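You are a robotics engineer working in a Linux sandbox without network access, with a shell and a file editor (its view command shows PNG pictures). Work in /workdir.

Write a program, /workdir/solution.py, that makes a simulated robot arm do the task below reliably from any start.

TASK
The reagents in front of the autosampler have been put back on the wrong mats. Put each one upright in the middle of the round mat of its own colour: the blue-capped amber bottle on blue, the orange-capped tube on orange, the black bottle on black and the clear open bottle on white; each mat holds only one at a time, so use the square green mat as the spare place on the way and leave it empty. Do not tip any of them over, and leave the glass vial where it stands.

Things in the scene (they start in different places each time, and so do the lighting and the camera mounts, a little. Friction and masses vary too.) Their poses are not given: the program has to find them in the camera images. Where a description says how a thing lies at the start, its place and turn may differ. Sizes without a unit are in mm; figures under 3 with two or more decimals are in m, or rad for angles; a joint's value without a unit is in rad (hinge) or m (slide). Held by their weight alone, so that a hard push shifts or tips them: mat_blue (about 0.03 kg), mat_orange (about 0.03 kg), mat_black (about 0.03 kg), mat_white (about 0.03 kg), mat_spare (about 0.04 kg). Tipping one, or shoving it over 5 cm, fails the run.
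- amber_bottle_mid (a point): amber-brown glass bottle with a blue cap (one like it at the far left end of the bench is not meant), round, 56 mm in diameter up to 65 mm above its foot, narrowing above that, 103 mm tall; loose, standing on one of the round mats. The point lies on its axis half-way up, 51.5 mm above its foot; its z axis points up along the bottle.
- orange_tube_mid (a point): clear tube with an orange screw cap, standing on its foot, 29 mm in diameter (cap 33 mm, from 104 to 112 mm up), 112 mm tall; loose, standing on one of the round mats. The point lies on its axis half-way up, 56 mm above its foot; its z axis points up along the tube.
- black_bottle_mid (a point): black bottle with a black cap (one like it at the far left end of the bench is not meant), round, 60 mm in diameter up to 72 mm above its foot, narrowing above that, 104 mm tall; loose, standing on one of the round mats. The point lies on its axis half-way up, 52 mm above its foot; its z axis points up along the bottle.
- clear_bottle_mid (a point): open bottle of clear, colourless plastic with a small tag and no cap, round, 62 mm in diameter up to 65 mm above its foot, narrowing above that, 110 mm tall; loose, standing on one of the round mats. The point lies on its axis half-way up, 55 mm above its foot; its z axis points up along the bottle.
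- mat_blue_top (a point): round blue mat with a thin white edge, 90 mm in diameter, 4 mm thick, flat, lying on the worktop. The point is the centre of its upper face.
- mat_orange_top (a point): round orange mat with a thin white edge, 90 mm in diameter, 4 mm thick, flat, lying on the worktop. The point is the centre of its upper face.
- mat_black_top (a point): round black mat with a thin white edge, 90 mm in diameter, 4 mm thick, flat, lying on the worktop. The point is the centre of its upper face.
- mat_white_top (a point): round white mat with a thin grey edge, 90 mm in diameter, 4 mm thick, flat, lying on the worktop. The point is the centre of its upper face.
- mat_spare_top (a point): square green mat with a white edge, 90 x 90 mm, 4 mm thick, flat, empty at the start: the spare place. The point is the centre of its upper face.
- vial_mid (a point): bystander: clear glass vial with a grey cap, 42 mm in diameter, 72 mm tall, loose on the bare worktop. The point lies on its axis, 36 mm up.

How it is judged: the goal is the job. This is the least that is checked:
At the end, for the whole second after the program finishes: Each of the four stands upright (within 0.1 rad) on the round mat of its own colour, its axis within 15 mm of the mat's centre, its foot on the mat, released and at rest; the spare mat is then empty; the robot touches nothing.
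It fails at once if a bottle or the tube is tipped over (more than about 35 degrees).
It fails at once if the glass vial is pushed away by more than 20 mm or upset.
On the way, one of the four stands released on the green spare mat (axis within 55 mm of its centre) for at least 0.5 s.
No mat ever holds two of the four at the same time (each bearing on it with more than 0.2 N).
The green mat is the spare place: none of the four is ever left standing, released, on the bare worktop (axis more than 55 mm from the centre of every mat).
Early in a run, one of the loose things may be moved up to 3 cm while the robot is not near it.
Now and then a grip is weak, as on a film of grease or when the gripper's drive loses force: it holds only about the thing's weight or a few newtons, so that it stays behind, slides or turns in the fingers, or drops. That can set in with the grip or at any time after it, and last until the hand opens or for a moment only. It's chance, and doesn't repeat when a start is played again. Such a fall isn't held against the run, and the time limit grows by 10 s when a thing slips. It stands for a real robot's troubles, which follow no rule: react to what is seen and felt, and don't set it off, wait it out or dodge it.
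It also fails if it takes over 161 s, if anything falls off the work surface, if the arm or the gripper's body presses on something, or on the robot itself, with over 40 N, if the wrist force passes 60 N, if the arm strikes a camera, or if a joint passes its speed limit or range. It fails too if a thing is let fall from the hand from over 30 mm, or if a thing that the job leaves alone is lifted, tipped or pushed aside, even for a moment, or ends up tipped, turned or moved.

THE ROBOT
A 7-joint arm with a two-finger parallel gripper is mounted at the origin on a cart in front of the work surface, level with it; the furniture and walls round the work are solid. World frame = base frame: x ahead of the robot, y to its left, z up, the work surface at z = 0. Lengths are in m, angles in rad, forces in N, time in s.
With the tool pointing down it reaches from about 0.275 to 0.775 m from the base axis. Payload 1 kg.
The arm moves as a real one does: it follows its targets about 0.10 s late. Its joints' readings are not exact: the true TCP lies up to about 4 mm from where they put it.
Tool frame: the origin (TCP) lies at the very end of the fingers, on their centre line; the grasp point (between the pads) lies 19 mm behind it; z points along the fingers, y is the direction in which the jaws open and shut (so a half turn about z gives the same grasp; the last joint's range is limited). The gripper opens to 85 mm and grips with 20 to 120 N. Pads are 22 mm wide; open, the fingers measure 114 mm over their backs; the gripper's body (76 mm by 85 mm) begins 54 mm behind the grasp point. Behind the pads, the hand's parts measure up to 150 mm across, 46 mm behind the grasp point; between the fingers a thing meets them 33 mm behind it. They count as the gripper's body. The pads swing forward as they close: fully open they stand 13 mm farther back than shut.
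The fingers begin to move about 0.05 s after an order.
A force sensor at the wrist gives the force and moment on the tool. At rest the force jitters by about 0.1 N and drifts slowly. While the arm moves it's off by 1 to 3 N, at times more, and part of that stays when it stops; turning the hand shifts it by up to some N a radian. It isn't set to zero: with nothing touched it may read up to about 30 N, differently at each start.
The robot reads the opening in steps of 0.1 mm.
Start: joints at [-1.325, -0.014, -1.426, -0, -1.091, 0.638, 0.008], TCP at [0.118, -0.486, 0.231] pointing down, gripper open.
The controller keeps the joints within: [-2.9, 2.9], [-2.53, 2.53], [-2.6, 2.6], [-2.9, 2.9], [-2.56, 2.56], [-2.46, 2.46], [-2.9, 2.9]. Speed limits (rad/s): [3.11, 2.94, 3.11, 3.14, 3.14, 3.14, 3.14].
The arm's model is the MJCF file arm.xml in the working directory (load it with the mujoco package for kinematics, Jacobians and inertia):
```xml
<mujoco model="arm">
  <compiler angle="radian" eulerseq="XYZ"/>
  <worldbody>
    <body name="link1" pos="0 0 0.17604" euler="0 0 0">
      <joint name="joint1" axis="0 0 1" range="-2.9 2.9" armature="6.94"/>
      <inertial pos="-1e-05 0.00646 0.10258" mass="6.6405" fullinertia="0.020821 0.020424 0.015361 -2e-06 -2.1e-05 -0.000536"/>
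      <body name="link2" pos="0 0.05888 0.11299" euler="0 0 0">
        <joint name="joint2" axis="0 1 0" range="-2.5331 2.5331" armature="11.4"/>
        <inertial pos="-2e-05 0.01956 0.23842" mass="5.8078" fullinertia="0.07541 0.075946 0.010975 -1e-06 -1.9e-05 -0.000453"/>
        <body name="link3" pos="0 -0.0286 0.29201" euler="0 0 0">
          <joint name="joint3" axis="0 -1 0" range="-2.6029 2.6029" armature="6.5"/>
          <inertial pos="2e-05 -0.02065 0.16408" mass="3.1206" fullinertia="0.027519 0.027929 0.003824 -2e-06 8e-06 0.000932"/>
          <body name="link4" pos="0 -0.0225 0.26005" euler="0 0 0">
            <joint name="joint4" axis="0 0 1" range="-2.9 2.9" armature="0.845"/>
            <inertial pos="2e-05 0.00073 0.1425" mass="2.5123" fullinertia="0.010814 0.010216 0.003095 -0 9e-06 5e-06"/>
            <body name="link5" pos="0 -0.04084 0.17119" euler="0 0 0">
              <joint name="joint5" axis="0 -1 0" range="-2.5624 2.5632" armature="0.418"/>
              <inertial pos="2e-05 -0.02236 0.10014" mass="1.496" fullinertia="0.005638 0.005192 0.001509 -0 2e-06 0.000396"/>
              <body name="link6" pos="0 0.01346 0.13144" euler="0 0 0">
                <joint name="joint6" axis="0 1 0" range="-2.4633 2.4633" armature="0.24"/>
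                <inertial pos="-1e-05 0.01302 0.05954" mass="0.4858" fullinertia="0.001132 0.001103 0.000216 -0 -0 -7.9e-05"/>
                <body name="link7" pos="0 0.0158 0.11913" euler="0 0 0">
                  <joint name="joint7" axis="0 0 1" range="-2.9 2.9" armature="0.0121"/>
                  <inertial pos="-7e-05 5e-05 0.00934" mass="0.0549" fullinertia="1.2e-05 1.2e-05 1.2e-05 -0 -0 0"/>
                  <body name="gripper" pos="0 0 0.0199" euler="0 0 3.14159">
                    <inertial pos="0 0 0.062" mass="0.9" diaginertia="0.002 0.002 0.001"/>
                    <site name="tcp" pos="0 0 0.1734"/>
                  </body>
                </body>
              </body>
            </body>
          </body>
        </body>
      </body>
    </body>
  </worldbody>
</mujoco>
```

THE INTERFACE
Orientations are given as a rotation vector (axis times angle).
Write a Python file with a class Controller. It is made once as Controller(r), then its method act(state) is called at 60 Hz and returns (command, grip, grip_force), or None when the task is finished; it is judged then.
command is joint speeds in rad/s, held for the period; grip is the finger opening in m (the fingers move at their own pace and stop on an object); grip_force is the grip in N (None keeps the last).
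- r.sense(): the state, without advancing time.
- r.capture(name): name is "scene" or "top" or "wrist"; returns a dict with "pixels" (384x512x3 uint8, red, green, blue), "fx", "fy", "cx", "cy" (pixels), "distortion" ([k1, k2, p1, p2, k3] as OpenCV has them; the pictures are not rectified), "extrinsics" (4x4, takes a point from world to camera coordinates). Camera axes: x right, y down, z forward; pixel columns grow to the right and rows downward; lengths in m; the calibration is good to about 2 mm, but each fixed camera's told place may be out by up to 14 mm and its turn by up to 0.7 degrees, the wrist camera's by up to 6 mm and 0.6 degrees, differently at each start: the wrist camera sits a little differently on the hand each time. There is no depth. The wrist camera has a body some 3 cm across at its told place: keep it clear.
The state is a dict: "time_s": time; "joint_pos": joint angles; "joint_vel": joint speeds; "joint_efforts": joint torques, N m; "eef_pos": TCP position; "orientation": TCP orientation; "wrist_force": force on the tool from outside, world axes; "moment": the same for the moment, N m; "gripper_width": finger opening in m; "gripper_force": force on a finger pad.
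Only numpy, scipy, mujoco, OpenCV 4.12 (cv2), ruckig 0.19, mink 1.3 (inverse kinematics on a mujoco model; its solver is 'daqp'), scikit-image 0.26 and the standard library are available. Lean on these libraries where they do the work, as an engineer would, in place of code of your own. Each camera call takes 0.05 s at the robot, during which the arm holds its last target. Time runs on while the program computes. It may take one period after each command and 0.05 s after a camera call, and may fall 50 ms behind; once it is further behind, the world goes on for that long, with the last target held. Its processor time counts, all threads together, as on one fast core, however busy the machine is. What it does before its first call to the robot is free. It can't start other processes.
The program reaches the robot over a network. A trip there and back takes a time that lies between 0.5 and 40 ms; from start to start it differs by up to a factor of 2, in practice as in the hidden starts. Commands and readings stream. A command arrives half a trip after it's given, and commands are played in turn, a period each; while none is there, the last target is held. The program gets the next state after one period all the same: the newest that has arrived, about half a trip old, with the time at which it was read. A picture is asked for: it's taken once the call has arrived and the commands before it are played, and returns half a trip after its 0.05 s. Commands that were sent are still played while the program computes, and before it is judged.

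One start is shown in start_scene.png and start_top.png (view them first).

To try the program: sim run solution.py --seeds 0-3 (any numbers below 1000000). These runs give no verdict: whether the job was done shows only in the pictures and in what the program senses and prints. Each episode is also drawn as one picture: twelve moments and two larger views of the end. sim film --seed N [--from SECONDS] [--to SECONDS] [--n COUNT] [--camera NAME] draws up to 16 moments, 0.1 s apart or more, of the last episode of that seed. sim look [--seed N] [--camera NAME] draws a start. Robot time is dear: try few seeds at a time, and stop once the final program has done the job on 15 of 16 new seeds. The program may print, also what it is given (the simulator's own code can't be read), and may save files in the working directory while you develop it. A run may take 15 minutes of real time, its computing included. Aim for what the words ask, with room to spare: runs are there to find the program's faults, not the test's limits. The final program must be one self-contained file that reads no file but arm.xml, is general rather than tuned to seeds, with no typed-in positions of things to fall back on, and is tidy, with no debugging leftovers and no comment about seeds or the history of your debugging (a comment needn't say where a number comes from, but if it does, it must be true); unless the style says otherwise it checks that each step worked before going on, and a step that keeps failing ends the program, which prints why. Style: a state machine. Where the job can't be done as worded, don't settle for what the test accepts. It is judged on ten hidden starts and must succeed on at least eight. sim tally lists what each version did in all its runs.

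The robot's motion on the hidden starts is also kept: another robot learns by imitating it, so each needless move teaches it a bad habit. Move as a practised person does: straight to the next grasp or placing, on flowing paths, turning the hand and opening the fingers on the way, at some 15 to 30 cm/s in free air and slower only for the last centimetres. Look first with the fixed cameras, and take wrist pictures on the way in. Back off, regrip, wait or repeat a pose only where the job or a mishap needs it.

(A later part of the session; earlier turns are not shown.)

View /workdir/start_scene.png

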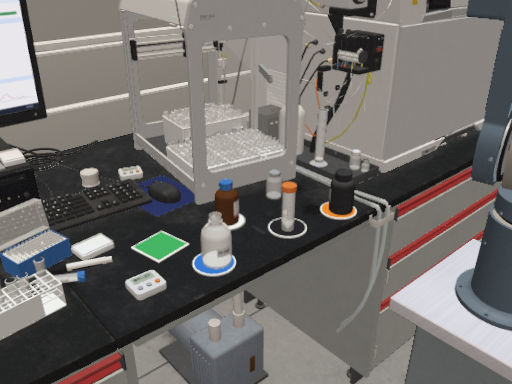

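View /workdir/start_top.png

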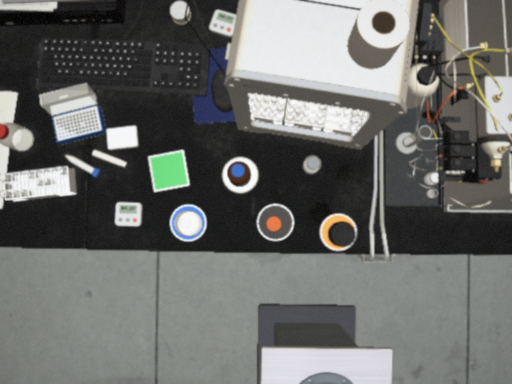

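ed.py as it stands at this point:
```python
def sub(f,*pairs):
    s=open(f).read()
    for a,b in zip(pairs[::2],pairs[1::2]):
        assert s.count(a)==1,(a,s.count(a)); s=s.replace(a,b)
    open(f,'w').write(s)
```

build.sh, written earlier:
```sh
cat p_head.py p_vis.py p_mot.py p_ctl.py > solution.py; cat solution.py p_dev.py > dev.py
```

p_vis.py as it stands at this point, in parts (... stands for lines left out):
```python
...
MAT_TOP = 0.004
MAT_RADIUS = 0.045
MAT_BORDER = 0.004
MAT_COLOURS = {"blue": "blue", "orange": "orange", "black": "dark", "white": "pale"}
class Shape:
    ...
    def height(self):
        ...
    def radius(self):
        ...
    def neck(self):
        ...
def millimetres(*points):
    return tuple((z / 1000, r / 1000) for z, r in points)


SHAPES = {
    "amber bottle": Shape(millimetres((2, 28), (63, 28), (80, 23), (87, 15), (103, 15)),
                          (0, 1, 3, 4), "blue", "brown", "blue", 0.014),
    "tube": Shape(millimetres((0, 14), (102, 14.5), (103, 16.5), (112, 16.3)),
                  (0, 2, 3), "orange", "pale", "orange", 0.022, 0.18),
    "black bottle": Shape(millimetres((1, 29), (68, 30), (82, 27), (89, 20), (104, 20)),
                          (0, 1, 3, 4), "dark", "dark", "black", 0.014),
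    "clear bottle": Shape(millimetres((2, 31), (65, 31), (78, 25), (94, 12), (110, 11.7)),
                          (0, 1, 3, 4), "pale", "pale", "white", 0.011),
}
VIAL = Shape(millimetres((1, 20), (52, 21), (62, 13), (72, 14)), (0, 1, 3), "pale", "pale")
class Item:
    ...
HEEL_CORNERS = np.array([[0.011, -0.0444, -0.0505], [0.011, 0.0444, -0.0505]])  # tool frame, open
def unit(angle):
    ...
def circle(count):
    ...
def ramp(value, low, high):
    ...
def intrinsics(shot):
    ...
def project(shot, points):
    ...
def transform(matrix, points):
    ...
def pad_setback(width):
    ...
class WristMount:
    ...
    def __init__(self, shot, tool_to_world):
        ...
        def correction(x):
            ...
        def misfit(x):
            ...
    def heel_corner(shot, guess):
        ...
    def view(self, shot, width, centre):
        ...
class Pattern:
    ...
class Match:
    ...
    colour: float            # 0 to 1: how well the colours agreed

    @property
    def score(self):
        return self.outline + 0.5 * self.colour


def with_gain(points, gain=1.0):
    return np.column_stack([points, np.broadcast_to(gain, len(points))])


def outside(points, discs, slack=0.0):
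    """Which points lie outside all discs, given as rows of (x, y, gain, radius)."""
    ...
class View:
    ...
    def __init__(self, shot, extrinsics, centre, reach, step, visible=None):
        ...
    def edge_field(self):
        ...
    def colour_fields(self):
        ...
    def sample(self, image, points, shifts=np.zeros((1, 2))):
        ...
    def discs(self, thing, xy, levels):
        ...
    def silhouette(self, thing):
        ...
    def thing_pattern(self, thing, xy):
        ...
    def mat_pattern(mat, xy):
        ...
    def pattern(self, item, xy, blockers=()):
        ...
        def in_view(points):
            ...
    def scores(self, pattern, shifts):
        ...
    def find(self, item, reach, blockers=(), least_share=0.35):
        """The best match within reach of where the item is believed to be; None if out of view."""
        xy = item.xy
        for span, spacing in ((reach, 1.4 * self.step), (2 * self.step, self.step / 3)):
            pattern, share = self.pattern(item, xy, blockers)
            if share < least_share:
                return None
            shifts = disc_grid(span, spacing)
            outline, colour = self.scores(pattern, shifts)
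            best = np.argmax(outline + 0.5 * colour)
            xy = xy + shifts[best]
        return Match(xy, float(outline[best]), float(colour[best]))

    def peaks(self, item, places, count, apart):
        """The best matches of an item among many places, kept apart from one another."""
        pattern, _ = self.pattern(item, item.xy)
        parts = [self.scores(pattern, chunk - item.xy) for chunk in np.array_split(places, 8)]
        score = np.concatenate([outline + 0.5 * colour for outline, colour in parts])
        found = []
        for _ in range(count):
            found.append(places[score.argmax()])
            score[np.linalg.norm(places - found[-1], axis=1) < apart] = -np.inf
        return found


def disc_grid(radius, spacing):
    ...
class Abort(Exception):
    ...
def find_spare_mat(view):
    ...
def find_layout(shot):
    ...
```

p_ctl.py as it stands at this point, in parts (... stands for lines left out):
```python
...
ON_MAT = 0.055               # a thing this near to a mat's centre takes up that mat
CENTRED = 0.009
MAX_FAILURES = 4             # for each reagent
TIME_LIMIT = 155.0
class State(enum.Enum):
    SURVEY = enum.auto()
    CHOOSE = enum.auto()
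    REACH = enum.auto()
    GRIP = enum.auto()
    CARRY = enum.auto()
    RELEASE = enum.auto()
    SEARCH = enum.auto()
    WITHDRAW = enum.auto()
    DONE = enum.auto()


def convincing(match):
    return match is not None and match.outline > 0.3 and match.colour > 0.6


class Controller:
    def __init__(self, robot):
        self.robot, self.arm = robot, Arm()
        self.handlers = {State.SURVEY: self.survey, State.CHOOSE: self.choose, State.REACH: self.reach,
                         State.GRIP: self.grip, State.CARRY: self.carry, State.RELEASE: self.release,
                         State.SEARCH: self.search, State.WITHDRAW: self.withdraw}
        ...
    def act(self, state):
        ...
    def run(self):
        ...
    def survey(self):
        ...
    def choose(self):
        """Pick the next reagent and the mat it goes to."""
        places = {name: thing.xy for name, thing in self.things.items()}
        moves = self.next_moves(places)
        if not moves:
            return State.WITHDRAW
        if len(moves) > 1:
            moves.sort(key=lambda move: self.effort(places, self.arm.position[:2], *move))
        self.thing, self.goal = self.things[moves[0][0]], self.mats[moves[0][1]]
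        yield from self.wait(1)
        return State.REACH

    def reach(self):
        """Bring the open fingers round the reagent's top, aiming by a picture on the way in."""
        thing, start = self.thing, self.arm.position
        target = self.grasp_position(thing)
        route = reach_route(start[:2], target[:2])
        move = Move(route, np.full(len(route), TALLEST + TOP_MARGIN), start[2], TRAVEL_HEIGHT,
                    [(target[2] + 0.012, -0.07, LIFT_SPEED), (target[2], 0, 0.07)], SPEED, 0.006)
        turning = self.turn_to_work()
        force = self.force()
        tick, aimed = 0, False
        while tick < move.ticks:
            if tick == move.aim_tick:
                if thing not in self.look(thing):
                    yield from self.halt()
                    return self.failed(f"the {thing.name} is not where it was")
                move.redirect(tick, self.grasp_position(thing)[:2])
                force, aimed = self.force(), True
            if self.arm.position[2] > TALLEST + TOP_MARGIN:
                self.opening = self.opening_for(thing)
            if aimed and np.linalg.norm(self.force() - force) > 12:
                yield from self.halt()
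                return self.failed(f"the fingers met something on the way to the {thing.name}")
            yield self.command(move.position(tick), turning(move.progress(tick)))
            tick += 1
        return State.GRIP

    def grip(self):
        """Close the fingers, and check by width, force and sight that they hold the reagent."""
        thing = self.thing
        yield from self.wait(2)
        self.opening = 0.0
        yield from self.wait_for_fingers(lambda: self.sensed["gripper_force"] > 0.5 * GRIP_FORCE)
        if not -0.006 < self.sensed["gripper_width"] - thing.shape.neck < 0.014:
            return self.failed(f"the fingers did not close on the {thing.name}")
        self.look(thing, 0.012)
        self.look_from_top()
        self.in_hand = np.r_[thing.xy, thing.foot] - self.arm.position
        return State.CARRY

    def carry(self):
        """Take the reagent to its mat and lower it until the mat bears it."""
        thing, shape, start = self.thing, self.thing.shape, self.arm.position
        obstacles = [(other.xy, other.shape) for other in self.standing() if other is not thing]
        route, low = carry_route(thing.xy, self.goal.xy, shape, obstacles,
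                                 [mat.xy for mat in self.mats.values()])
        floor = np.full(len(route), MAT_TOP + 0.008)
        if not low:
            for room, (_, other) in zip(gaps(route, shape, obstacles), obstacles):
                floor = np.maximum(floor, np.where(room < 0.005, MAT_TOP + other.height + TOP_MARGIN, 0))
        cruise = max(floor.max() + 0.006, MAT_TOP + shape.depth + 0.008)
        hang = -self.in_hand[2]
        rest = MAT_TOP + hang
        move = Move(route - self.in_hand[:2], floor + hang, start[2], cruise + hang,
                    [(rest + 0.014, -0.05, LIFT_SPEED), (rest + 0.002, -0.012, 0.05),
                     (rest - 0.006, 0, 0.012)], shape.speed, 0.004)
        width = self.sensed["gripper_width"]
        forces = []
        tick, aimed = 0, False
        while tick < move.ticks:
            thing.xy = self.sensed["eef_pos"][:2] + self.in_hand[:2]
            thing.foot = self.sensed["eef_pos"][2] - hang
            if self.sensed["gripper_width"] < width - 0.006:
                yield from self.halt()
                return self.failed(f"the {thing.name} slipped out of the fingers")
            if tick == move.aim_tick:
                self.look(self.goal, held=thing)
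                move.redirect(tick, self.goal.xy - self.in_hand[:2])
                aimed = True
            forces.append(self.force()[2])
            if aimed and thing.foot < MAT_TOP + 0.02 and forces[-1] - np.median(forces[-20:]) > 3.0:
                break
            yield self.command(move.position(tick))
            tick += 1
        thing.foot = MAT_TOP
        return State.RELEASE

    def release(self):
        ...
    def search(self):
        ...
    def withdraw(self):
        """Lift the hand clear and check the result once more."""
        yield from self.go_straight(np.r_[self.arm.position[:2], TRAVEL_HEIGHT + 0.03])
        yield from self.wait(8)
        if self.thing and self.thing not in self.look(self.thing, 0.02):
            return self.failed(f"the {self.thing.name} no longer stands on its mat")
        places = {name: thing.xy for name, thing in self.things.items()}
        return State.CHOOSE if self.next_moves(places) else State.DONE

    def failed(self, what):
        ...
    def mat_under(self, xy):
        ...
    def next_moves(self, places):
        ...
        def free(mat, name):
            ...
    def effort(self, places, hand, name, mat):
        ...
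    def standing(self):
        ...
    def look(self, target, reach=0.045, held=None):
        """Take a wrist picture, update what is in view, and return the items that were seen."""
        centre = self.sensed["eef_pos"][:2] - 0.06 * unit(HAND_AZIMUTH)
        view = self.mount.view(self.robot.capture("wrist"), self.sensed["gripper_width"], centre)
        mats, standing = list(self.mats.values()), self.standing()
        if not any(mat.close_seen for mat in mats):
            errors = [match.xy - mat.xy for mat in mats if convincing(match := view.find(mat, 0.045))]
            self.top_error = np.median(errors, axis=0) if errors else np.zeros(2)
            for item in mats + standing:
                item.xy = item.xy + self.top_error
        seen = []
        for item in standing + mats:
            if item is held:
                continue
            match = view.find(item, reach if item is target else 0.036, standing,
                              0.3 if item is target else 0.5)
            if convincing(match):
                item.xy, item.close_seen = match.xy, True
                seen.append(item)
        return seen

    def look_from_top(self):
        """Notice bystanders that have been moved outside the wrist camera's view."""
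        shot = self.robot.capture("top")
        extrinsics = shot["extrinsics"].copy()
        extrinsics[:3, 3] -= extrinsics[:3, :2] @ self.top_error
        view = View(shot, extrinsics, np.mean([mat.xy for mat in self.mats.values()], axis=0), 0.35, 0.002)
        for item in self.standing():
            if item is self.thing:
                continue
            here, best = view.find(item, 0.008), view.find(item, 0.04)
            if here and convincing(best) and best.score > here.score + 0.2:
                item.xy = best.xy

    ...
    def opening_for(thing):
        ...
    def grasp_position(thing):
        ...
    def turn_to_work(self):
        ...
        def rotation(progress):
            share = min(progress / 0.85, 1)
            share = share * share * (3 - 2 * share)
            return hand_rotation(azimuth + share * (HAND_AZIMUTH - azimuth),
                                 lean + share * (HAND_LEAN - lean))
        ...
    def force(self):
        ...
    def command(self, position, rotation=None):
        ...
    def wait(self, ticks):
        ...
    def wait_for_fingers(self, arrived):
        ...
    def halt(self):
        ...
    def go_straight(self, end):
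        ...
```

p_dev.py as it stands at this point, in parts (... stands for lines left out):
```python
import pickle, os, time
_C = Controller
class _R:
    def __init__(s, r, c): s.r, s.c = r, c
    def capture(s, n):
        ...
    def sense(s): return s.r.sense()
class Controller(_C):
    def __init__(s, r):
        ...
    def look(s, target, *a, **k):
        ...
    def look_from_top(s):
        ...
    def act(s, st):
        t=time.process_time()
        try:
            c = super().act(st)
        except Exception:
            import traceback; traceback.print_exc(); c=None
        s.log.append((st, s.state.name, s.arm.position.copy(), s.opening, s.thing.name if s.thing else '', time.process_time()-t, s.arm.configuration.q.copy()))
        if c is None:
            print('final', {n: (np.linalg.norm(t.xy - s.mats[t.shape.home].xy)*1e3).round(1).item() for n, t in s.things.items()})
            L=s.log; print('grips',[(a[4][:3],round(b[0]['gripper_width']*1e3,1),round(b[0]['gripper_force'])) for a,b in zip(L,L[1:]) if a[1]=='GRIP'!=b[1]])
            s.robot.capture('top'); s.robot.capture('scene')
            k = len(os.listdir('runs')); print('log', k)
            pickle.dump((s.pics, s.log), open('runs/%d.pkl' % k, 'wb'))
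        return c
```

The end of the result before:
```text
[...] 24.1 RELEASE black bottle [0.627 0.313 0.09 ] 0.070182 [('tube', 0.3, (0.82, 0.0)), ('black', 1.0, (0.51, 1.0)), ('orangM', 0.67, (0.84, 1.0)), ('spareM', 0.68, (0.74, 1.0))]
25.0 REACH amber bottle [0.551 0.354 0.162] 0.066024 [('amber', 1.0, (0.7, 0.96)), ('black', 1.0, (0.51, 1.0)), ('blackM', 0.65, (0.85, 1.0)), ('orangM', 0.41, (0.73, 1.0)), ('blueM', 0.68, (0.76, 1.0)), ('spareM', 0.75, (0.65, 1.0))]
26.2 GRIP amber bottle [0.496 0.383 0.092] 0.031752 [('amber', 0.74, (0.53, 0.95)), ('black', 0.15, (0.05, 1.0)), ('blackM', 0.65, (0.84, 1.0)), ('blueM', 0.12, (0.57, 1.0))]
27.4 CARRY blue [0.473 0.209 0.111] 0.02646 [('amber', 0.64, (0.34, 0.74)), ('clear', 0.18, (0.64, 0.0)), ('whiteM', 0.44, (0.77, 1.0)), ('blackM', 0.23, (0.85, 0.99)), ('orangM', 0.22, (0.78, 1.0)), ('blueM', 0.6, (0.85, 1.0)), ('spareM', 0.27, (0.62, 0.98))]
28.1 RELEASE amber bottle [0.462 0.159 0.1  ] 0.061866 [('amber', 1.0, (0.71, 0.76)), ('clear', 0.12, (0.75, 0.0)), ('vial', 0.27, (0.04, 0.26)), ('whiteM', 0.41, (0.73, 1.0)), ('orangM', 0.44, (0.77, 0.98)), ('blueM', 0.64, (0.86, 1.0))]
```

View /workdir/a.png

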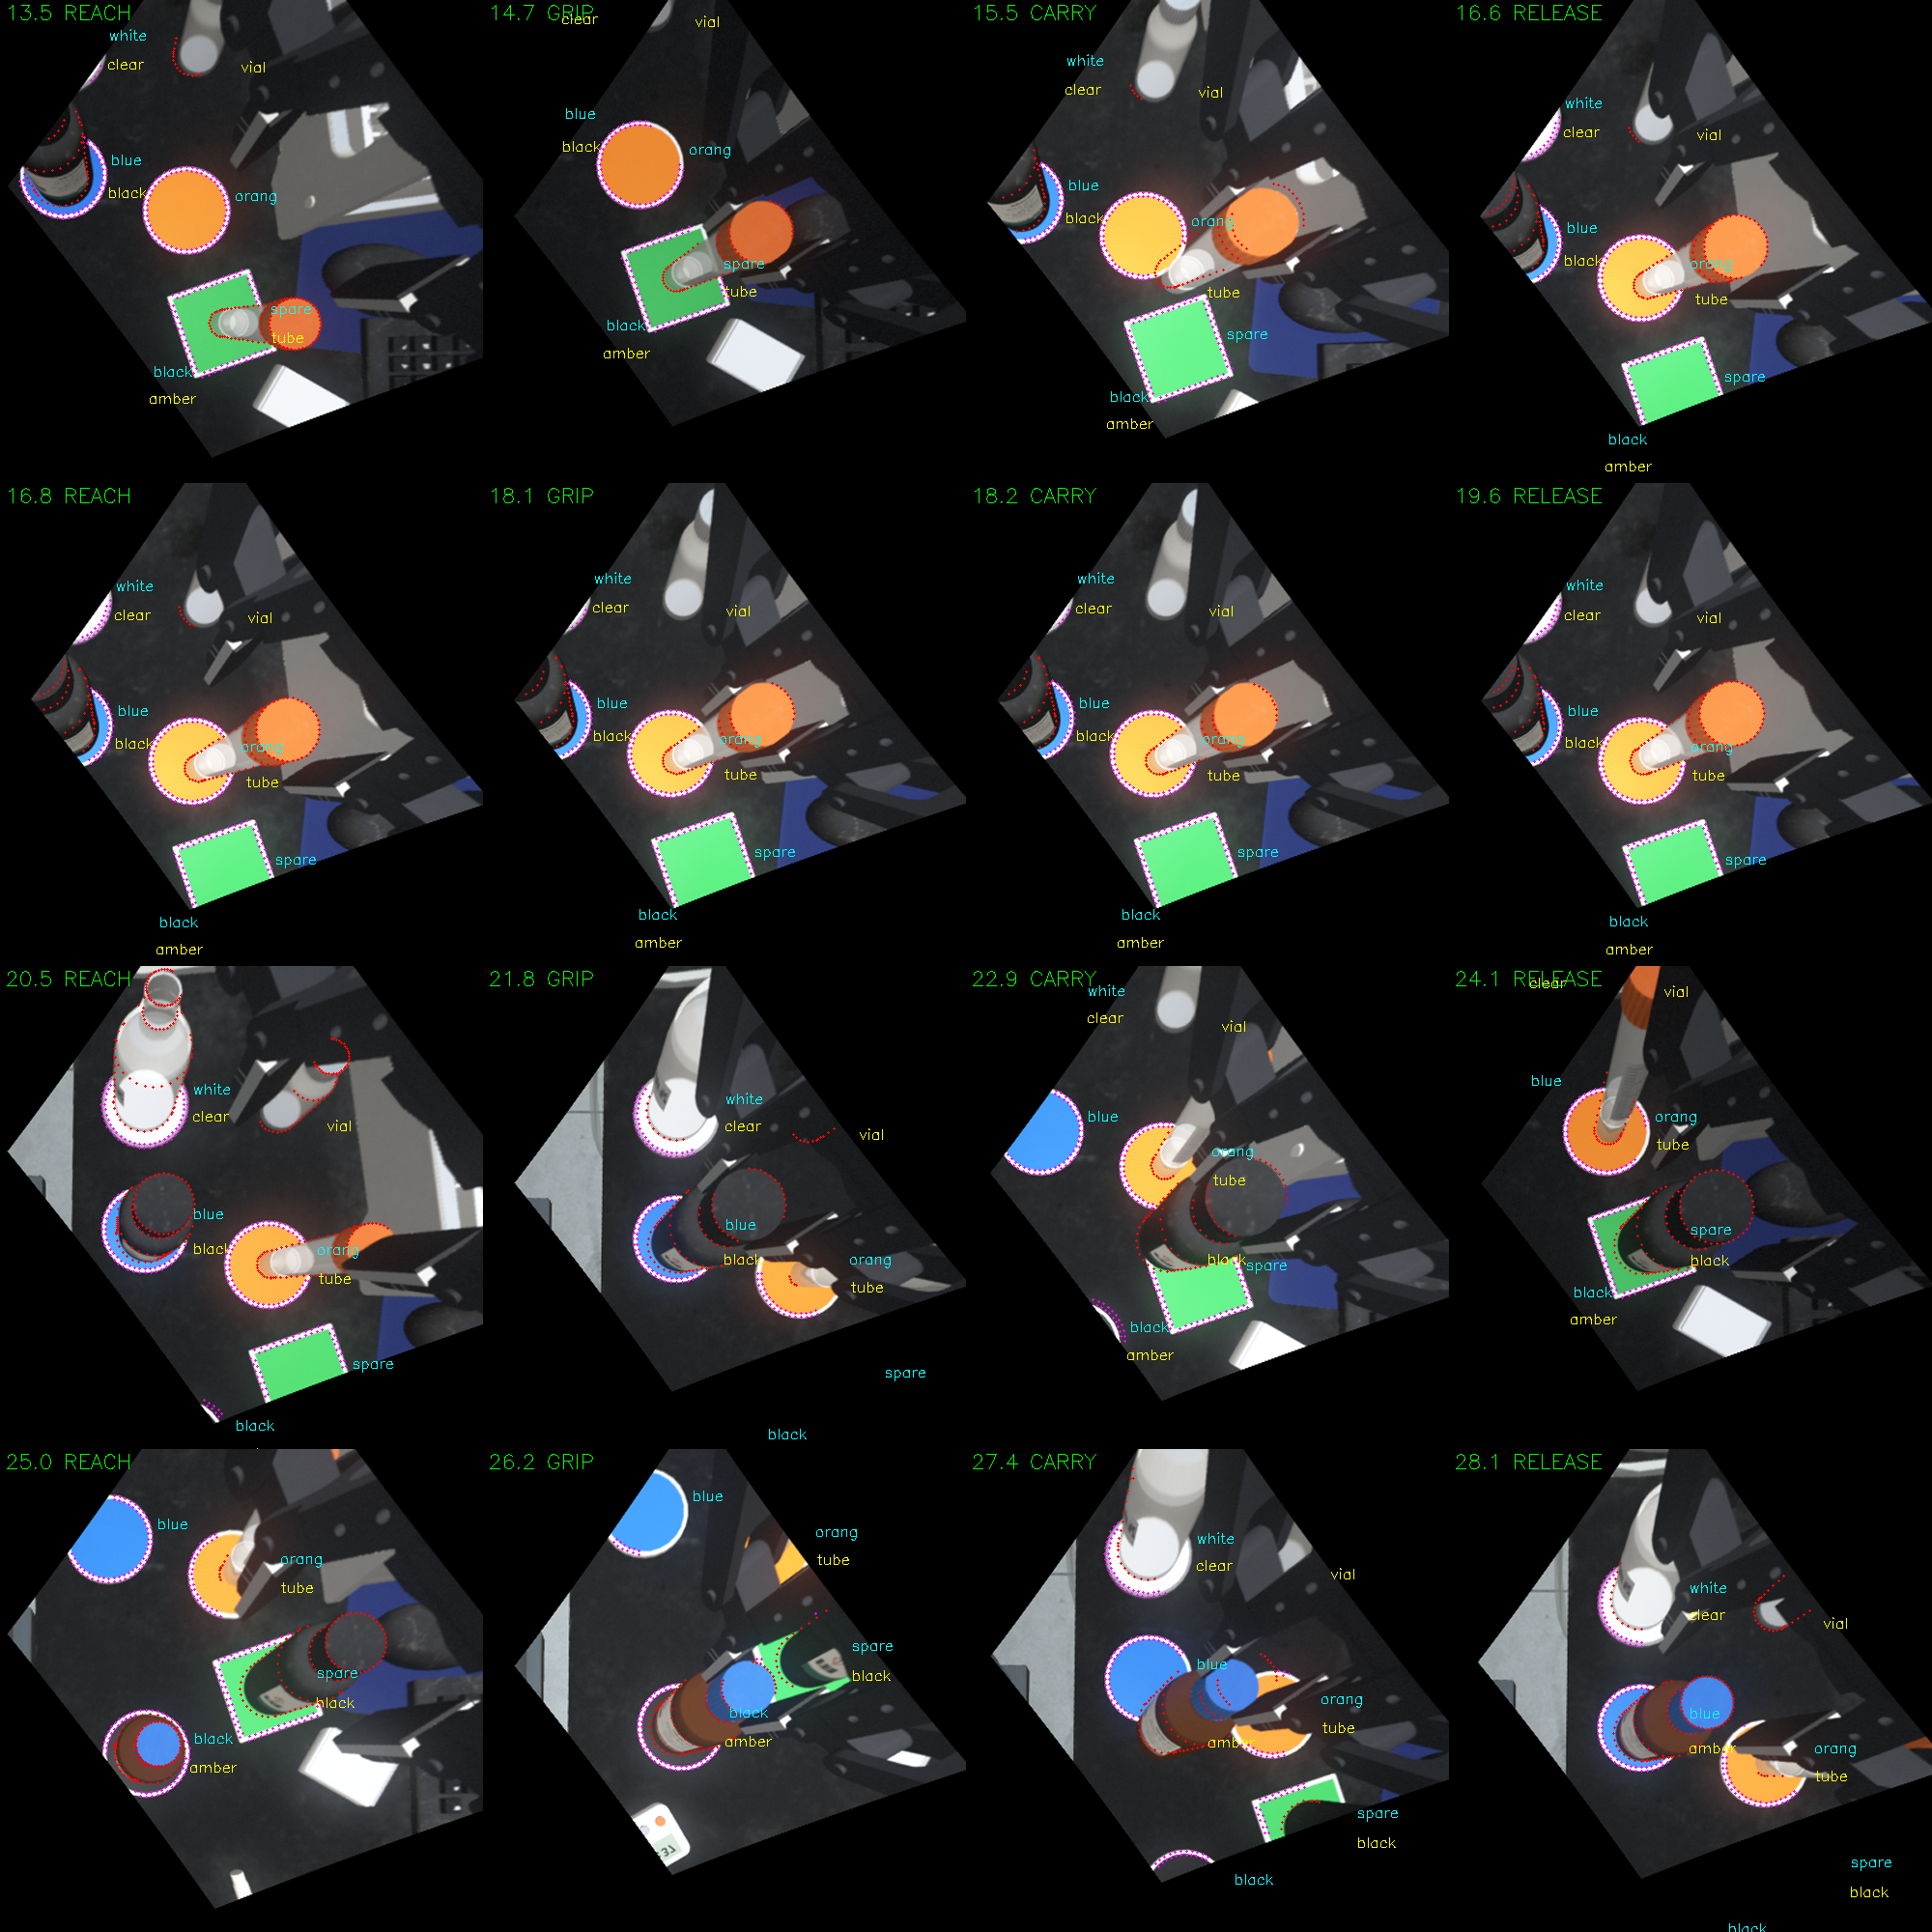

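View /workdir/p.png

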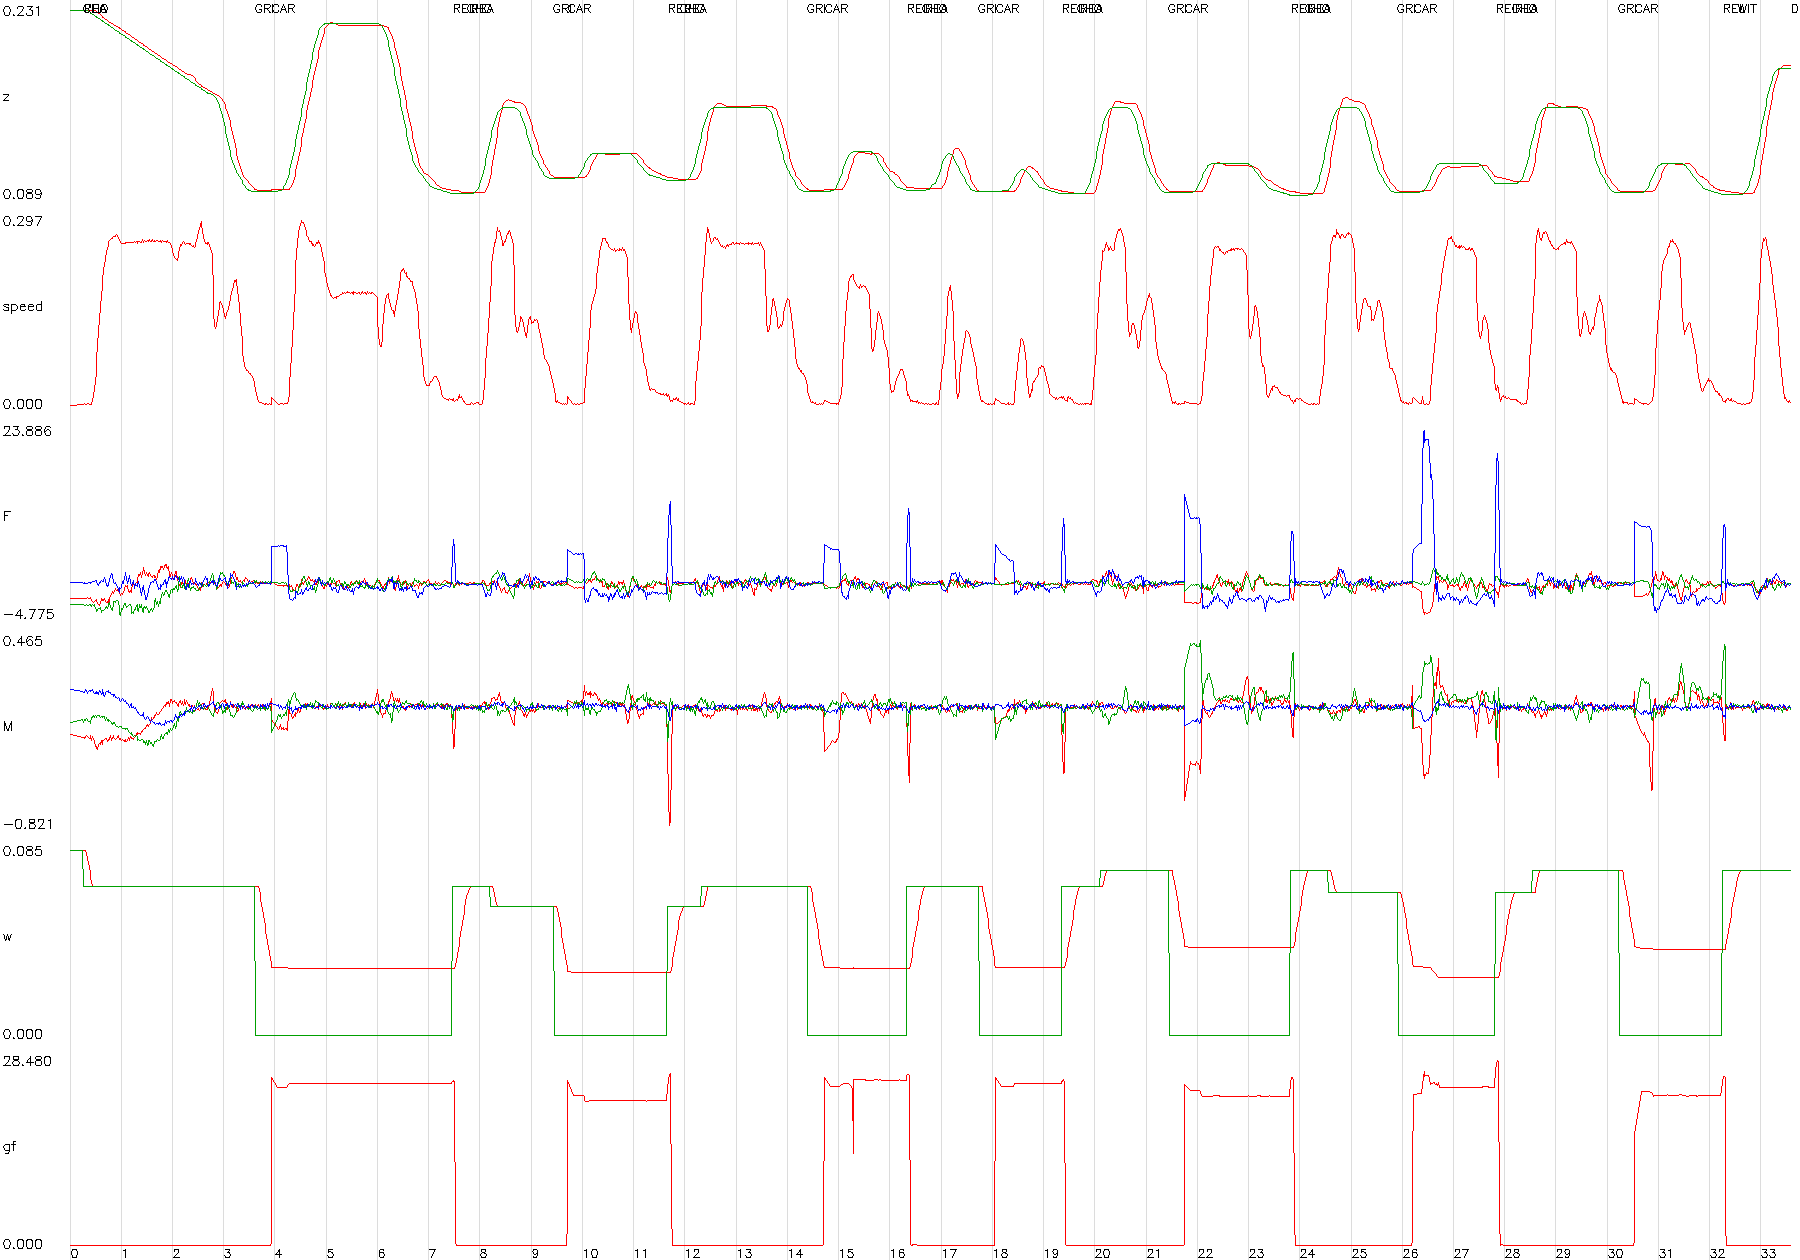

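```bash
cd /workdir; python - <<'E'
from ed import sub
sub('p_vis.py','"white", 0.011','"white", 0.015','''    def peaks(''','''    def moved(self, item, blockers):
        """The item's new place, if it matches clearly better there than at its old one."""
        best = self.find(item, 0.04, blockers, 0.5)
        if not convincing(best) or np.linalg.norm(best.xy - item.xy) < 0.008:
            return None
        here = self.find(item, 0.005, blockers, 0.0)
        return best.xy if best.score > here.score + 0.2 else None

    def peaks(''','''def with_gain(''','''def convincing(match):
    return match is not None and match.outline > 0.3 and match.colour > 0.6


def with_gain(''','if share < least_share:','if share <= least_share:')
sub('p_ctl.py','''def convincing(match):
    return match is not None and match.outline > 0.3 and match.colour > 0.6


''','',
'''            share = min(progress / 0.85, 1)
            share = share * share * (3 - 2 * share)
            return hand_rotation(azimuth + share * (HAND_AZIMUTH - azimuth),
                                 lean + share * (HAND_LEAN - lean))''','''            return hand_rotation(azimuth + progress * (HAND_AZIMUTH - azimuth),
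                                 lean + progress * (HAND_LEAN - lean))''',
'''        floor = np.full(len(route), MAT_TOP + 0.008)
''','''        # Clear by the grip's depth, a reagent that slides or stays behind is never dragged along.
        floor = np.full(len(route), MAT_TOP + shape.depth + 0.002)
''','cruise = max(floor.max() + 0.006, MAT_TOP + shape.depth + 0.008)','cruise = floor.max() + 0.009',
'> 0.5 * GRIP_FORCE','> 0.75 * GRIP_FORCE',
'''        move = Move(route, np.full(len(route), TALLEST + TOP_MARGIN), start[2], TRAVEL_HEIGHT,
                    [(target[2] + 0.012, -0.07, LIFT_SPEED), (target[2], 0, 0.07)], SPEED, 0.006)
''','''        if np.linalg.norm(target - start) < 0.016:       # the fingers are round it already
            floor, cruise, descent = 0.0, start[2], [(target[2], 0, 0.07)]
        else:
            floor, cruise = TALLEST + TOP_MARGIN, TRAVEL_HEIGHT
            descent = [(target[2] + 0.012, -0.07, LIFT_SPEED), (target[2], 0, 0.07)]
        move = Move(route, np.full(len(route), floor), start[2], cruise, descent, SPEED, 0.006)
''',
'''            match = view.find(item, reach if item is target else 0.036, standing,
                              0.3 if item is target else 0.5)
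            if convincing(match):
                item.xy, item.close_seen = match.xy, True
                seen.append(item)
        return seen
''','''            if item.shape and item.close_seen and item is not target:
                self.note_if_moved(item, view)
                continue
            match = view.find(item, *((reach, standing, 0.3) if item is target else (0.04, standing, 0.5)))
            if convincing(match):
                item.xy, item.close_seen = match.xy, True
                seen.append(item)
        return seen

    def note_if_moved(self, item, view):
        xy = view.moved(item, self.standing())
        if xy is not None:
            item.xy, item.close_seen = xy, False
''','''        for item in self.standing():
            if item is self.thing:
                continue
            here, best = view.find(item, 0.008), view.find(item, 0.04)
            if here and convincing(best) and best.score > here.score + 0.2:
                item.xy = best.xy
''','''        for item in self.standing():
            if item is not self.thing:
                self.note_if_moved(item, view)
''','''        places = {name: thing.xy for name, thing in self.things.items()}
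        return State.CHOOSE if''','''        self.look_from_top()
        places = {name: thing.xy for name, thing in self.things.items()}
        return State.CHOOSE if''')
sub('p_dev.py',"            L=s.log; print('grips',[(a[4][:3],round(b[0]['gripper_width']*1e3,1),round(b[0]['gripper_force'])) for a,b in zip(L,L[1:]) if a[1]=='GRIP'!=b[1]])\n",
"""            import itertools as it
            segs=[list(g) for k,g in it.groupby(s.log,lambda l:l[1]) if k=='CARRY']
            print('carries',' | '.join('%s %.0fs w%.0f>%.0f dz%.0f f%.0f%s'%(g[0][4][:3],g[0][0]['time_s'],g[0][0]['gripper_width']*1e3,g[-1][0]['gripper_width']*1e3,(g[-1][0]['eef_pos'][2]-g[0][0]['eef_pos'][2])*1e3,min(l[0]['gripper_force'] for l in g),' H' if max(l[2][2] for l in g)>.15 else '') for g in segs))
""")
E
sh build.sh; sim run dev.py --seeds 5-14 | grep -v drawn
```

```text
seed 5: ran (36.05 s, 0.14 s of it while the program computed)
  peaks (forces smoothed over 0.04 s; joint_speed as a share of its limit): {'wrist_N': 15.28, 'joint_speed': 0.36}
  printed:
    top error [4. 1.]
      8.5 RELEASE jump [('blueM', [-6.0, 4.0])]
      32.3 CARRY unseen blue
    Done: every reagent stands on its own mat.
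    final {'amber bottle': 2.3, 'tube': 1.3, 'black bottle': 1.3, 'clear bottle': 2.6}
    carries tub 4s w31>31 dz-0 f24 H | bla 11s w41>40 dz1 f23 | tub 17s w31>31 dz0 f24 | amb 22s w32>32 dz0 f22 | cle 27s w32>32 dz0 f22 | amb 31s w32>32 dz0 f22
    log 9
seed 6: ran (28.16 s, 0.14 s of it while the program computed)
  peaks (forces smoothed over 0.04 s; joint_speed as a share of its limit): {'wrist_N': 11.37, 'joint_speed': 0.33}
  printed:
    top error [2. 5.]
    Done: every reagent stands on its own mat.
    final {'amber bottle': 0.8, 'tube': 2.9, 'black bottle': 1.4, 'clear bottle': 2.1}
    carries amb 4s w32>31 dz0 f22 | bla 9s w41>40 dz0 f19 H | tub 14s w31>30 dz1 f24 | cle 19s w32>32 dz1 f22 H | amb 24s w31>31 dz0 f22
    log 7
seed 7: ran (35.37 s, 0.15 s of it while the program computed)
  peaks (forces smoothed over 0.04 s; joint_speed as a share of its limit): {'wrist_N': 21.13, 'joint_speed': 0.33}
  printed:
    top error [-0.  3.]
    At 14.0 s the black bottle slipped out of the fingers; trying again.
      26.7 CARRY unseen white
    Done: every reagent stands on its own mat.
    final {'amber bottle': 0.6, 'tube': 1.3, 'black bottle': 0.8, 'clear bottle': 1.1}
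    carries bla 4s w40>40 dz0 f23 | amb 9s w32>31 dz0 f22 | bla 13s w41>18 dz25 f0 | bla 17s w41>40 dz0 f21 | tub 21s w31>31 dz0 f24 | cle 26s w32>32 dz0 f22 | tub 30s w31>31 dz-0 f24
    log 10
seed 8: ran (28.52 s, 0.13 s of it while the program computed)
  peaks (forces smoothed over 0.04 s; joint_speed as a share of its limit): {'wrist_N': 14.42, 'joint_speed': 0.41}
  printed:
    top error [ 3. 10.]
      20.2 CARRY unseen black
    Done: every reagent stands on its own mat.
    final {'amber bottle': 3.6, 'tube': 1.2, 'black bottle': 3.4, 'clear bottle': 4.5}
    carries tub 4s w31>31 dz0 f24 | cle 10s w32>32 dz0 f22 | amb 15s w31>31 dz0 f22 | bla 19s w40>40 dz0 f23 | tub 24s w31>31 dz0 f25
    log 8
seed 9: ran (32.77 s, 0.15 s of it while the program computed)
  peaks (forces smoothed over 0.04 s; joint_speed as a share of its limit): {'wrist_N': 18.38, 'joint_speed': 0.36}
  printed:
    top error [-11.  -5.]
    At 20.4 s the clear bottle slipped out of the fingers; trying again.
      28.0 CARRY unseen blue
      30.2 WITHDRAW unseen amber bottle
    At 30.2 s the amber bottle no longer stands on its mat; trying again.
      31.2 SEARCH unseen amber bottle
    Gave up in SEARCH: the amber bottle is not standing anywhere in view.
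    final {'amber bottle': 2.9, 'tube': 1.7, 'black bottle': 2.1, 'clear bottle': 3.9}
    carries amb 4s w32>32 dz0 f22 | bla 9s w40>40 dz0 f24 H | tub 15s w31>31 dz-0 f24 | cle 20s w32>10 dz20 f0 | cle 23s w32>32 dz0 f22 | amb 27s w32>32 dz0 f22
    log 12
seed 10: ran (27.47 s, 0.13 s of it while the program computed)
  peaks (forces smoothed over 0.04 s; joint_speed as a share of its limit): {'wrist_N': 9.98, 'joint_speed': 0.3}
  printed:
    top error [ 1. -4.]
      19.6 CARRY unseen white
    Done: every reagent stands on its own mat.
    final {'amber bottle': 0.6, 'tube': 2.0, 'black bottle': 1.7, 'clear bottle': 1.7}
    carries amb 4s w32>32 dz0 f22 | bla 9s w40>39 dz0 f23 H | tub 14s w31>31 dz0 f24 | cle 19s w32>32 dz0 f22 | amb 23s w32>32 dz0 f22
    log 11
seed 11: stopped at 155.34 s: the program stopped with an error, or used up its computing time (155.34 s, 0.14 s of it while the program computed)
  peaks (forces smoothed over 0.04 s; joint_speed as a share of its limit): {'wrist_N': 20.6, 'joint_speed': 0.35}
  printed:
    Traceback (most recent call last):
      File "/workdir/dev.py", line 973, in act
        pickle.dump((s.pics, s.log), open('runs/%d.pkl' % k, 'wb'))
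        ~~~~~~~~~~~^^^^^^^^^^^^^^^^^^^^^^^^^^^^^^^^^^^^^^^^^^^^^^^^
    OSError: [Errno 27] File too large
    top error [0. 0.]
      2.7 REACH jump [('black bottle', [15.0, 4.0]), ('vial', [20.0, 3.0]), ('orangeM', [19.0, 8.0])]
      3.9 top jump [('vial', [-20.0, -3.0])]
    At 4.6 s the black bottle slipped out of the fingers; trying again.
      5.8 SEARCH jump [('black bottle', [-2.0, -18.0]), ('vial', [21.0, 3.0]), ('spareM', [19.0, 4.0])]
      7.4 top jump [('vial', [-21.0, -3.0])]
    At 8.0 s the black bottle slipped out of the fingers; trying again.
      9.3 SEARCH jump [('black bottle', [-8.0, -21.0]), ('vial', [21.0, 3.0])]
      10.9 top jump [('vial', [-21.0, -3.0])]
      13.2 RELEASE jump [('vial', [20.0, 3.0])]
      14.7 REACH jump [('amber bottle', [15.0, 8.0]), ('tube', [16.0, 6.0]), ('clear bottle', [18.0, 3.0]), ('whiteM', [16.0, 7.0]), ('blueM', [20.0, 7.0]), ('blackM', [20.0, 7.0])]
      15.9 top jump [('amber bottle', [-15.0, -8.0]), ('black bottle', [-16.0, -4.0]), ('vial', [-20.0, -3.0])]
      20.7 REACH jump [('vial', [21.0, 5.0])]
      21.8 top jump [('tube', [-18.0, -2.0]), ('vial', [-21.0, -6.0])]
      25.3 REACH jump [('amber bottle', [16.0, 5.0])]
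      27.6 CARRY jump [('blueM', [-8.0, 0.0])]
      29.7 REACH jump [('tube', [20.0, 2.0]), ('vial', [21.0, 1.0])]
      31.0 top jump [('amber bottle', [-15.0, -5.0]), ('clear bottle', [-17.0, -4.0]), ('vial', [-20.0, -1.0])]
      32.7 REACH jump [('amber bottle', [15.0, 7.0]), ('vial', [21.0, 6.0])]
      33.9 top jump [('tube', [-17.0, -3.0]), ('vial', [-20.0, -6.0])]
      35.6 REACH jump [('tube', [19.0, 3.0]), ('vial', [20.0, 1.0])]
      36.9 top jump [('amber bottle', [-15.0, -5.0]), ('vial', [-20.0, -1.0])]
      38.6 REACH jump [('amber bottle', [15.0, 7.0]), ('vial', [21.0, 6.0])]
      39.8 top jump [('tube', [-17.0, -2.0]), ('vial', [-21.0, -6.0])]
      42.3 REACH jump [('tube', [20.0, 3.0]), ('vial', [21.0, 1.0])]
      43.6 top jump [('amber bottle', [-15.0, -5.0]), ('vial', [-20.0, -1.0])]
      45.3 REACH jump [('amber bottle', [16.0, 7.0]), ('vial', [21.0, 6.0])]
      46.5 top jump [('tube', [-16.0, -3.0]), ('vial', [-20.0, -6.0])]
      48.2 REACH jump [('tube', [19.0, 3.0]), ('vial', [20.0, 1.0])]
      49.4 top jump [('amber bottle', [-16.0, -4.0]), ('vial', [-19.0, -1.0])]
      51.0 REACH jump [('black bottle', [19.0, 7.0]), ('vial', [21.0, 4.0])]
      52.2 top jump [('tube', [-17.0, -2.0]), ('vial', [-20.0, -7.0])]
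      56.8 GRIP unseen clear bottle
      56.8 top jump [('black bottle', [-12.0, -6.0])]
      57.0 CARRY unseen white
      58.1 RELEASE jump [('clear bottle', [7.0, -6.0])]
    At 58.1 s the clear bottle stands off the centre of its mat; trying again.
      61.6 REACH jump [('black bottle', [16.0, 5.0]), ('blueM', [7.0, -7.0])]
      65.5 REACH jump [('amber bottle', [13.0, 3.0]), ('blueM', [-9.0, 0.0])]
      69.3 REACH jump [('tube', [20.0, 2.0]), ('vial', [18.0, 5.0])]
      70.5 top jump [('amber bottle', [-15.0, -5.0]), ('vial', [-20.0, -1.0])]
      72.2 REACH jump [('amber bottle', [16.0, 7.0]), ('vial', [20.0, 6.0])]
      73.4 top jump [('tube', [-16.0, -3.0]), ('vial', [-20.0, -6.0])]
      75.1 REACH jump [('tube', [19.0, 3.0]), ('vial', [20.0, 1.0])]
      76.3 top jump [('amber bottle', [-16.0, -4.0]), ('vial', [-20.0, -2.0])]
      78.0 REACH jump [('amber bottle', [16.0, 7.0]), ('vial', [20.0, 7.0]), ('spareM', [2.0, 9.0])]
      79.3 top jump [('tube', [-17.0, -2.0]), ('clear bottle', [-17.0, -3.0]), ('vial', [-20.0, -6.0])]
      81.7 REACH jump [('tube', [20.0, 2.0]), ('vial', [20.0, 2.0])]
      83.0 top jump [('amber bottle', [-15.0, -6.0]), ('vial', [-20.0, -1.0])]
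      84.7 REACH jump [('amber bottle', [16.0, 8.0]), ('vial', [20.0, 6.0])]
      85.9 top jump [('tube', [-17.0, -3.0]), ('vial', [-20.0, -6.0])]
      87.5 REACH jump [('tube', [19.0, 3.0]), ('vial', [20.0, 1.0])]
      88.8 top jump [('amber bottle', [-15.0, -5.0]), ('vial', [-20.0, -1.0])]
      90.5 REACH jump [('amber bottle', [15.0, 8.0]), ('vial', [21.0, 6.0])]
      91.7 top jump [('tube', [-16.0, -2.0]), ('vial', [-20.0, -6.0])]
      94.2 REACH jump [('tube', [19.0, 1.0]), ('vial', [20.0, 1.0])]
      95.4 top jump [('amber bottle', [-15.0, -5.0]), ('vial', [-20.0, -1.0])]
      97.1 REACH jump [('amber bottle', [16.0, 7.0]), ('vial', [20.0, 6.0])]
      98.3 top jump [('tube', [-17.0, -3.0]), ('vial', [-20.0, -6.0])]
      100.0 REACH jump [('tube', [19.0, 3.0]), ('vial', [20.0, 2.0])]
      101.2 top jump [('amber bottle', [-15.0, -5.0]), ('vial', [-20.0, -1.0])]
      103.0 REACH jump [('amber bottle', [15.0, 8.0]), ('vial', [21.0, 5.0]), ('spareM', [2.0, 9.0])]
      104.2 top jump [('tube', [-17.0, -3.0]), ('vial', [-21.0, -6.0])]
      106.7 REACH jump [('tube', [19.0, 4.0]), ('vial', [21.0, 2.0])]
      107.9 top jump [('amber bottle', [-15.0, -5.0]), ('vial', [-20.0, -2.0])]
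      109.6 REACH jump [('amber bottle', [16.0, 7.0]), ('vial', [20.0, 6.0])]
      110.8 top jump [('tube', [-17.0, -3.0]), ('black bottle', [-21.0, -13.0]), ('vial', [-20.0, -6.0])]
      112.5 REACH jump [('tube', [19.0, 3.0]), ('vial', [20.0, 1.0])]
      113.7 top jump [('amber bottle', [-15.0, -5.0]), ('vial', [-20.0, -1.0])]
      115.4 REACH jump [('amber bottle', [15.0, 8.0]), ('vial', [21.0, 6.0]), ('spareM', [2.0, 9.0])]
      116.6 top jump [('tube', [-17.0, -3.0]), ('vial', [-21.0, -6.0])]
      119.1 REACH jump [('tube', [19.0, 3.0]), ('vial', [21.0, 1.0])]
      120.3 top jump [('amber bottle', [-15.0, -5.0]), ('vial', [-20.0, -1.0])]
      122.0 REACH jump [('amber bottle', [16.0, 7.0]), ('vial', [20.0, 6.0])]
      123.3 top jump [('tube', [-17.0, -2.0]), ('vial', [-20.0, -6.0])]
      124.9 REACH jump [('tube', [20.0, 1.0]), ('vial', [20.0, 1.0])]
      126.2 top jump [('amber bottle', [-16.0, -5.0]), ('vial', [-20.0, -1.0])]
      127.9 REACH jump [('amber bottle', [15.0, 8.0]), ('vial', [20.0, 6.0])]
      129.1 top jump [('tube', [-17.0, -2.0]), ('vial', [-20.0, -6.0])]
      131.6 REACH jump [('tube', [20.0, 2.0]), ('vial', [20.0, 2.0])]
      132.8 top jump [('amber bottle', [-15.0, -5.0]), ('vial', [-20.0, -2.0])]
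      134.5 REACH jump [('amber bottle', [16.0, 7.0]), ('vial', [20.0, 6.0])]
      135.7 top jump [('tube', [-17.0, -2.0]), ('vial', [-20.0, -6.0])]
      137.4 REACH jump [('tube', [19.0, 2.0]), ('vial', [20.0, 1.0])]
      138.6 top jump [('amber bottle', [-16.0, -5.0]), ('vial', [-20.0, -1.0])]
      140.3 REACH jump [('amber bottle', [15.0, 8.0]), ('vial', [20.0, 6.0]), ('spareM', [2.0, 10.0])]
      141.6 top jump [('tube', [-17.0, -2.0]), ('vial', [-20.0, -6.0])]
      144.0 REACH jump [('tube', [20.0, 3.0]), ('vial', [20.0, 1.0])]
      145.3 top jump [('amber bottle', [-15.0, -6.0]), ('vial', [-20.0, -1.0])]
      147.0 REACH jump [('amber bottle', [15.0, 8.0]), ('vial', [21.0, 6.0])]
      148.2 top jump [('tube', [-17.0, -4.0]), ('vial', [-20.0, -6.0])]
      149.8 REACH jump [('tube', [20.0, 3.0]), ('vial', [20.0, 2.0])]
      151.1 top jump [('amber bottle', [-15.0, -5.0]), ('vial', [-20.0, -1.0])]
      152.8 REACH jump [('amber bottle', [15.0, 7.0]), ('vial', [21.0, 5.0]), ('spareM', [2.0, 9.0])]
      154.0 top jump [('tube', [-17.0, -3.0]), ('vial', [-21.0, -6.0])]
    Gave up in RELEASE: time is up.
    final {'amber bottle': 0.8, 'tube': 18.7, 'black bottle': 22.4, 'clear bottle': 16.5}
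    carries bla 4s w40>16 dz25 f0 | bla 7s w40>16 dz25 f0 | bla 11s w40>40 dz0 f23 | tub 16s w31>31 dz0 f24 | cle 22s w32>31 dz0 f22 | amb 26s w31>31 dz1 f22 | tub 31s w31>31 dz0 f24 | amb 34s w31>31 dz-0 f23 | tub 37s w31>31 dz-0 f24 | amb 40s w31>31 dz1 f22 | tub 44s w31>31 dz0 f25 | amb 46s w31>31 dz-0 f23 | tub 49s w31>31 dz0 f24 | bla 52s w40>39 dz0 f23 | cle 57s w27>26 dz2 f20 | cle 59s w32>32 dz0 f22 | bla 63s w40>40 dz0 f23 | amb 67s w32>31 dz0 f22 | tub 70s w31>31 dz-0 f24 | amb 73s w31>31 dz-0 f23 | tub 76s w31>31 dz-0 f24 | amb 79s w31>31 dz0 f22 | tub 83s w31>31 dz0 f25 | amb 86s w31>31 dz0 f23 | tub 89s w31>31 dz-0 f24 | amb 92s w31>31 dz0 f22 | tub 95s w31>31 dz0 f25 | amb 98s w31>31 dz0 f23 | tub 101s w31>31 dz-0 f24 | amb 104s w31>31 dz0 f22 | tub 108s w31>31 dz0 f24 | amb 111s w31>31 dz0 f23 | tub 114s w31>31 dz0 f24 | amb 117s w31>31 dz0 f22 | tub 120s w31>31 dz0 f25 | amb 123s w31>31 dz-0 f23 | tub 126s w31>31 dz0 f24 | amb 129s w31>31 dz0 f22 | tub 133s w31>31 dz0 f25 | amb 136s w31>31 dz-0 f23 | tub 139s w31>31 dz0 f24 | amb 142s w31>31 dz0 f22 | tub 145s w31>31 dz0 f25 | amb 148s w31>31 dz0 f23 | tub 151s w31>31 dz0 f24 | amb 154s w31>31 dz0 f22
    log 16
seed 12: ran (39.03 s, 0.2 s of it while the program computed)
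  peaks (forces smoothed over 0.04 s; joint_speed as a share of its limit): {'wrist_N': 21.44, 'joint_speed': 0.38}
  printed:
    top error [  2. -13.]
    At 4.4 s the amber bottle slipped out of the fingers; trying again.
      10.2 REACH jump [('black bottle', [-8.0, 5.0])]
      20.1 REACH jump [('tube', [-3.0, 7.0])]
    At 22.0 s the black bottle slipped out of the fingers; trying again.
      23.2 SEARCH jump [('black bottle', [7.0, 5.0])]
    Done: every reagent stands on its own mat.
    final {'amber bottle': 0.7, 'tube': 0.8, 'black bottle': 1.4, 'clear bottle': 1.8}
    carries amb 4s w32>11 dz19 f0 | amb 7s w33>32 dz0 f21 | cle 11s w32>32 dz0 f22 H | amb 17s w32>32 dz0 f23 | bla 21s w40>16 dz24 f0 | bla 25s w39>39 dz1 f23 | tub 29s w31>31 dz0 f25 | bla 34s w41>40 dz0 f22
    log 13
seed 13: ran (39.25 s, 0.12 s of it while the program computed)
  peaks (forces smoothed over 0.04 s; joint_speed as a share of its limit): {'wrist_N': 12.26, 'joint_speed': 0.38}
  printed:
    top error [0. 0.]
      2.6 REACH jump [('amber bottle', [-16.0, -7.0]), ('whiteM', [-15.0, -9.0])]
      5.8 CARRY jump [('blueM', [-17.0, -5.0]), ('spareM', [-20.0, -7.0])]
      8.2 REACH jump [('clear bottle', [-19.0, -9.0]), ('vial', [-15.0, -5.0])]
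      9.3 top jump [('amber bottle', [20.0, 6.0]), ('vial', [13.0, 5.0])]
      13.6 REACH jump [('amber bottle', [-19.0, -7.0])]
      17.9 REACH jump [('tube', [-16.0, -7.0]), ('vial', [-14.0, -4.0]), ('blackM', [-17.0, -7.0])]
      19.1 top jump [('amber bottle', [18.0, 6.0]), ('vial', [15.0, 5.0])]
      20.8 CARRY jump [('black bottle', [-18.0, -11.0])]
      23.0 REACH jump [('orangeM', [-18.0, -8.0])]
      24.3 top jump [('tube', [19.0, 6.0])]
      27.3 REACH jump [('amber bottle', [-18.0, -6.0])]
      30.2 REACH jump [('tube', [-18.0, -7.0])]
      31.4 top jump [('amber bottle', [19.0, 6.0])]
      34.9 REACH jump [('amber bottle', [-18.0, -5.0])]
      37.8 WITHDRAW jump [('vial', [-15.0, -6.0])]
      37.8 top jump [('vial', [15.0, 6.0])]
    Done: every reagent stands on its own mat.
    final {'amber bottle': 1.8, 'tube': 0.8, 'black bottle': 1.9, 'clear bottle': 3.4}
    carries amb 4s w32>32 dz0 f22 | cle 9s w32>32 dz0 f22 | amb 15s w31>31 dz0 f22 | tub 19s w31>31 dz0 f24 | bla 24s w40>40 dz0 f23 | amb 29s w31>31 dz0 f23 | tub 31s w31>31 dz0 f24 | amb 36s w32>31 dz-0 f23
    log 14
seed 14: ran (38.08 s, 0.13 s of it while the program computed)
  peaks (forces smoothed over 0.04 s; joint_speed as a share of its limit): {'wrist_N': 20.7, 'joint_speed': 0.39}
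  printed:
    top error [  2. -12.]
    At 15.8 s the clear bottle slipped out of the fingers; trying again.
      24.3 CARRY unseen spare
    Done: every reagent stands on its own mat.
    final {'amber bottle': 0.5, 'tube': 0.5, 'black bottle': 1.6, 'clear bottle': 1.3}
    carries cle 4s w32>32 dz0 f22 H | tub 9s w31>31 dz0 f25 H | cle 15s w32>12 dz17 f0 | cle 18s w32>32 dz0 f22 | bla 23s w40>40 dz0 f23 | amb 28s w32>32 dz0 f22 | bla 33s w40>40 dz0 f23
    log 15
10 run
```

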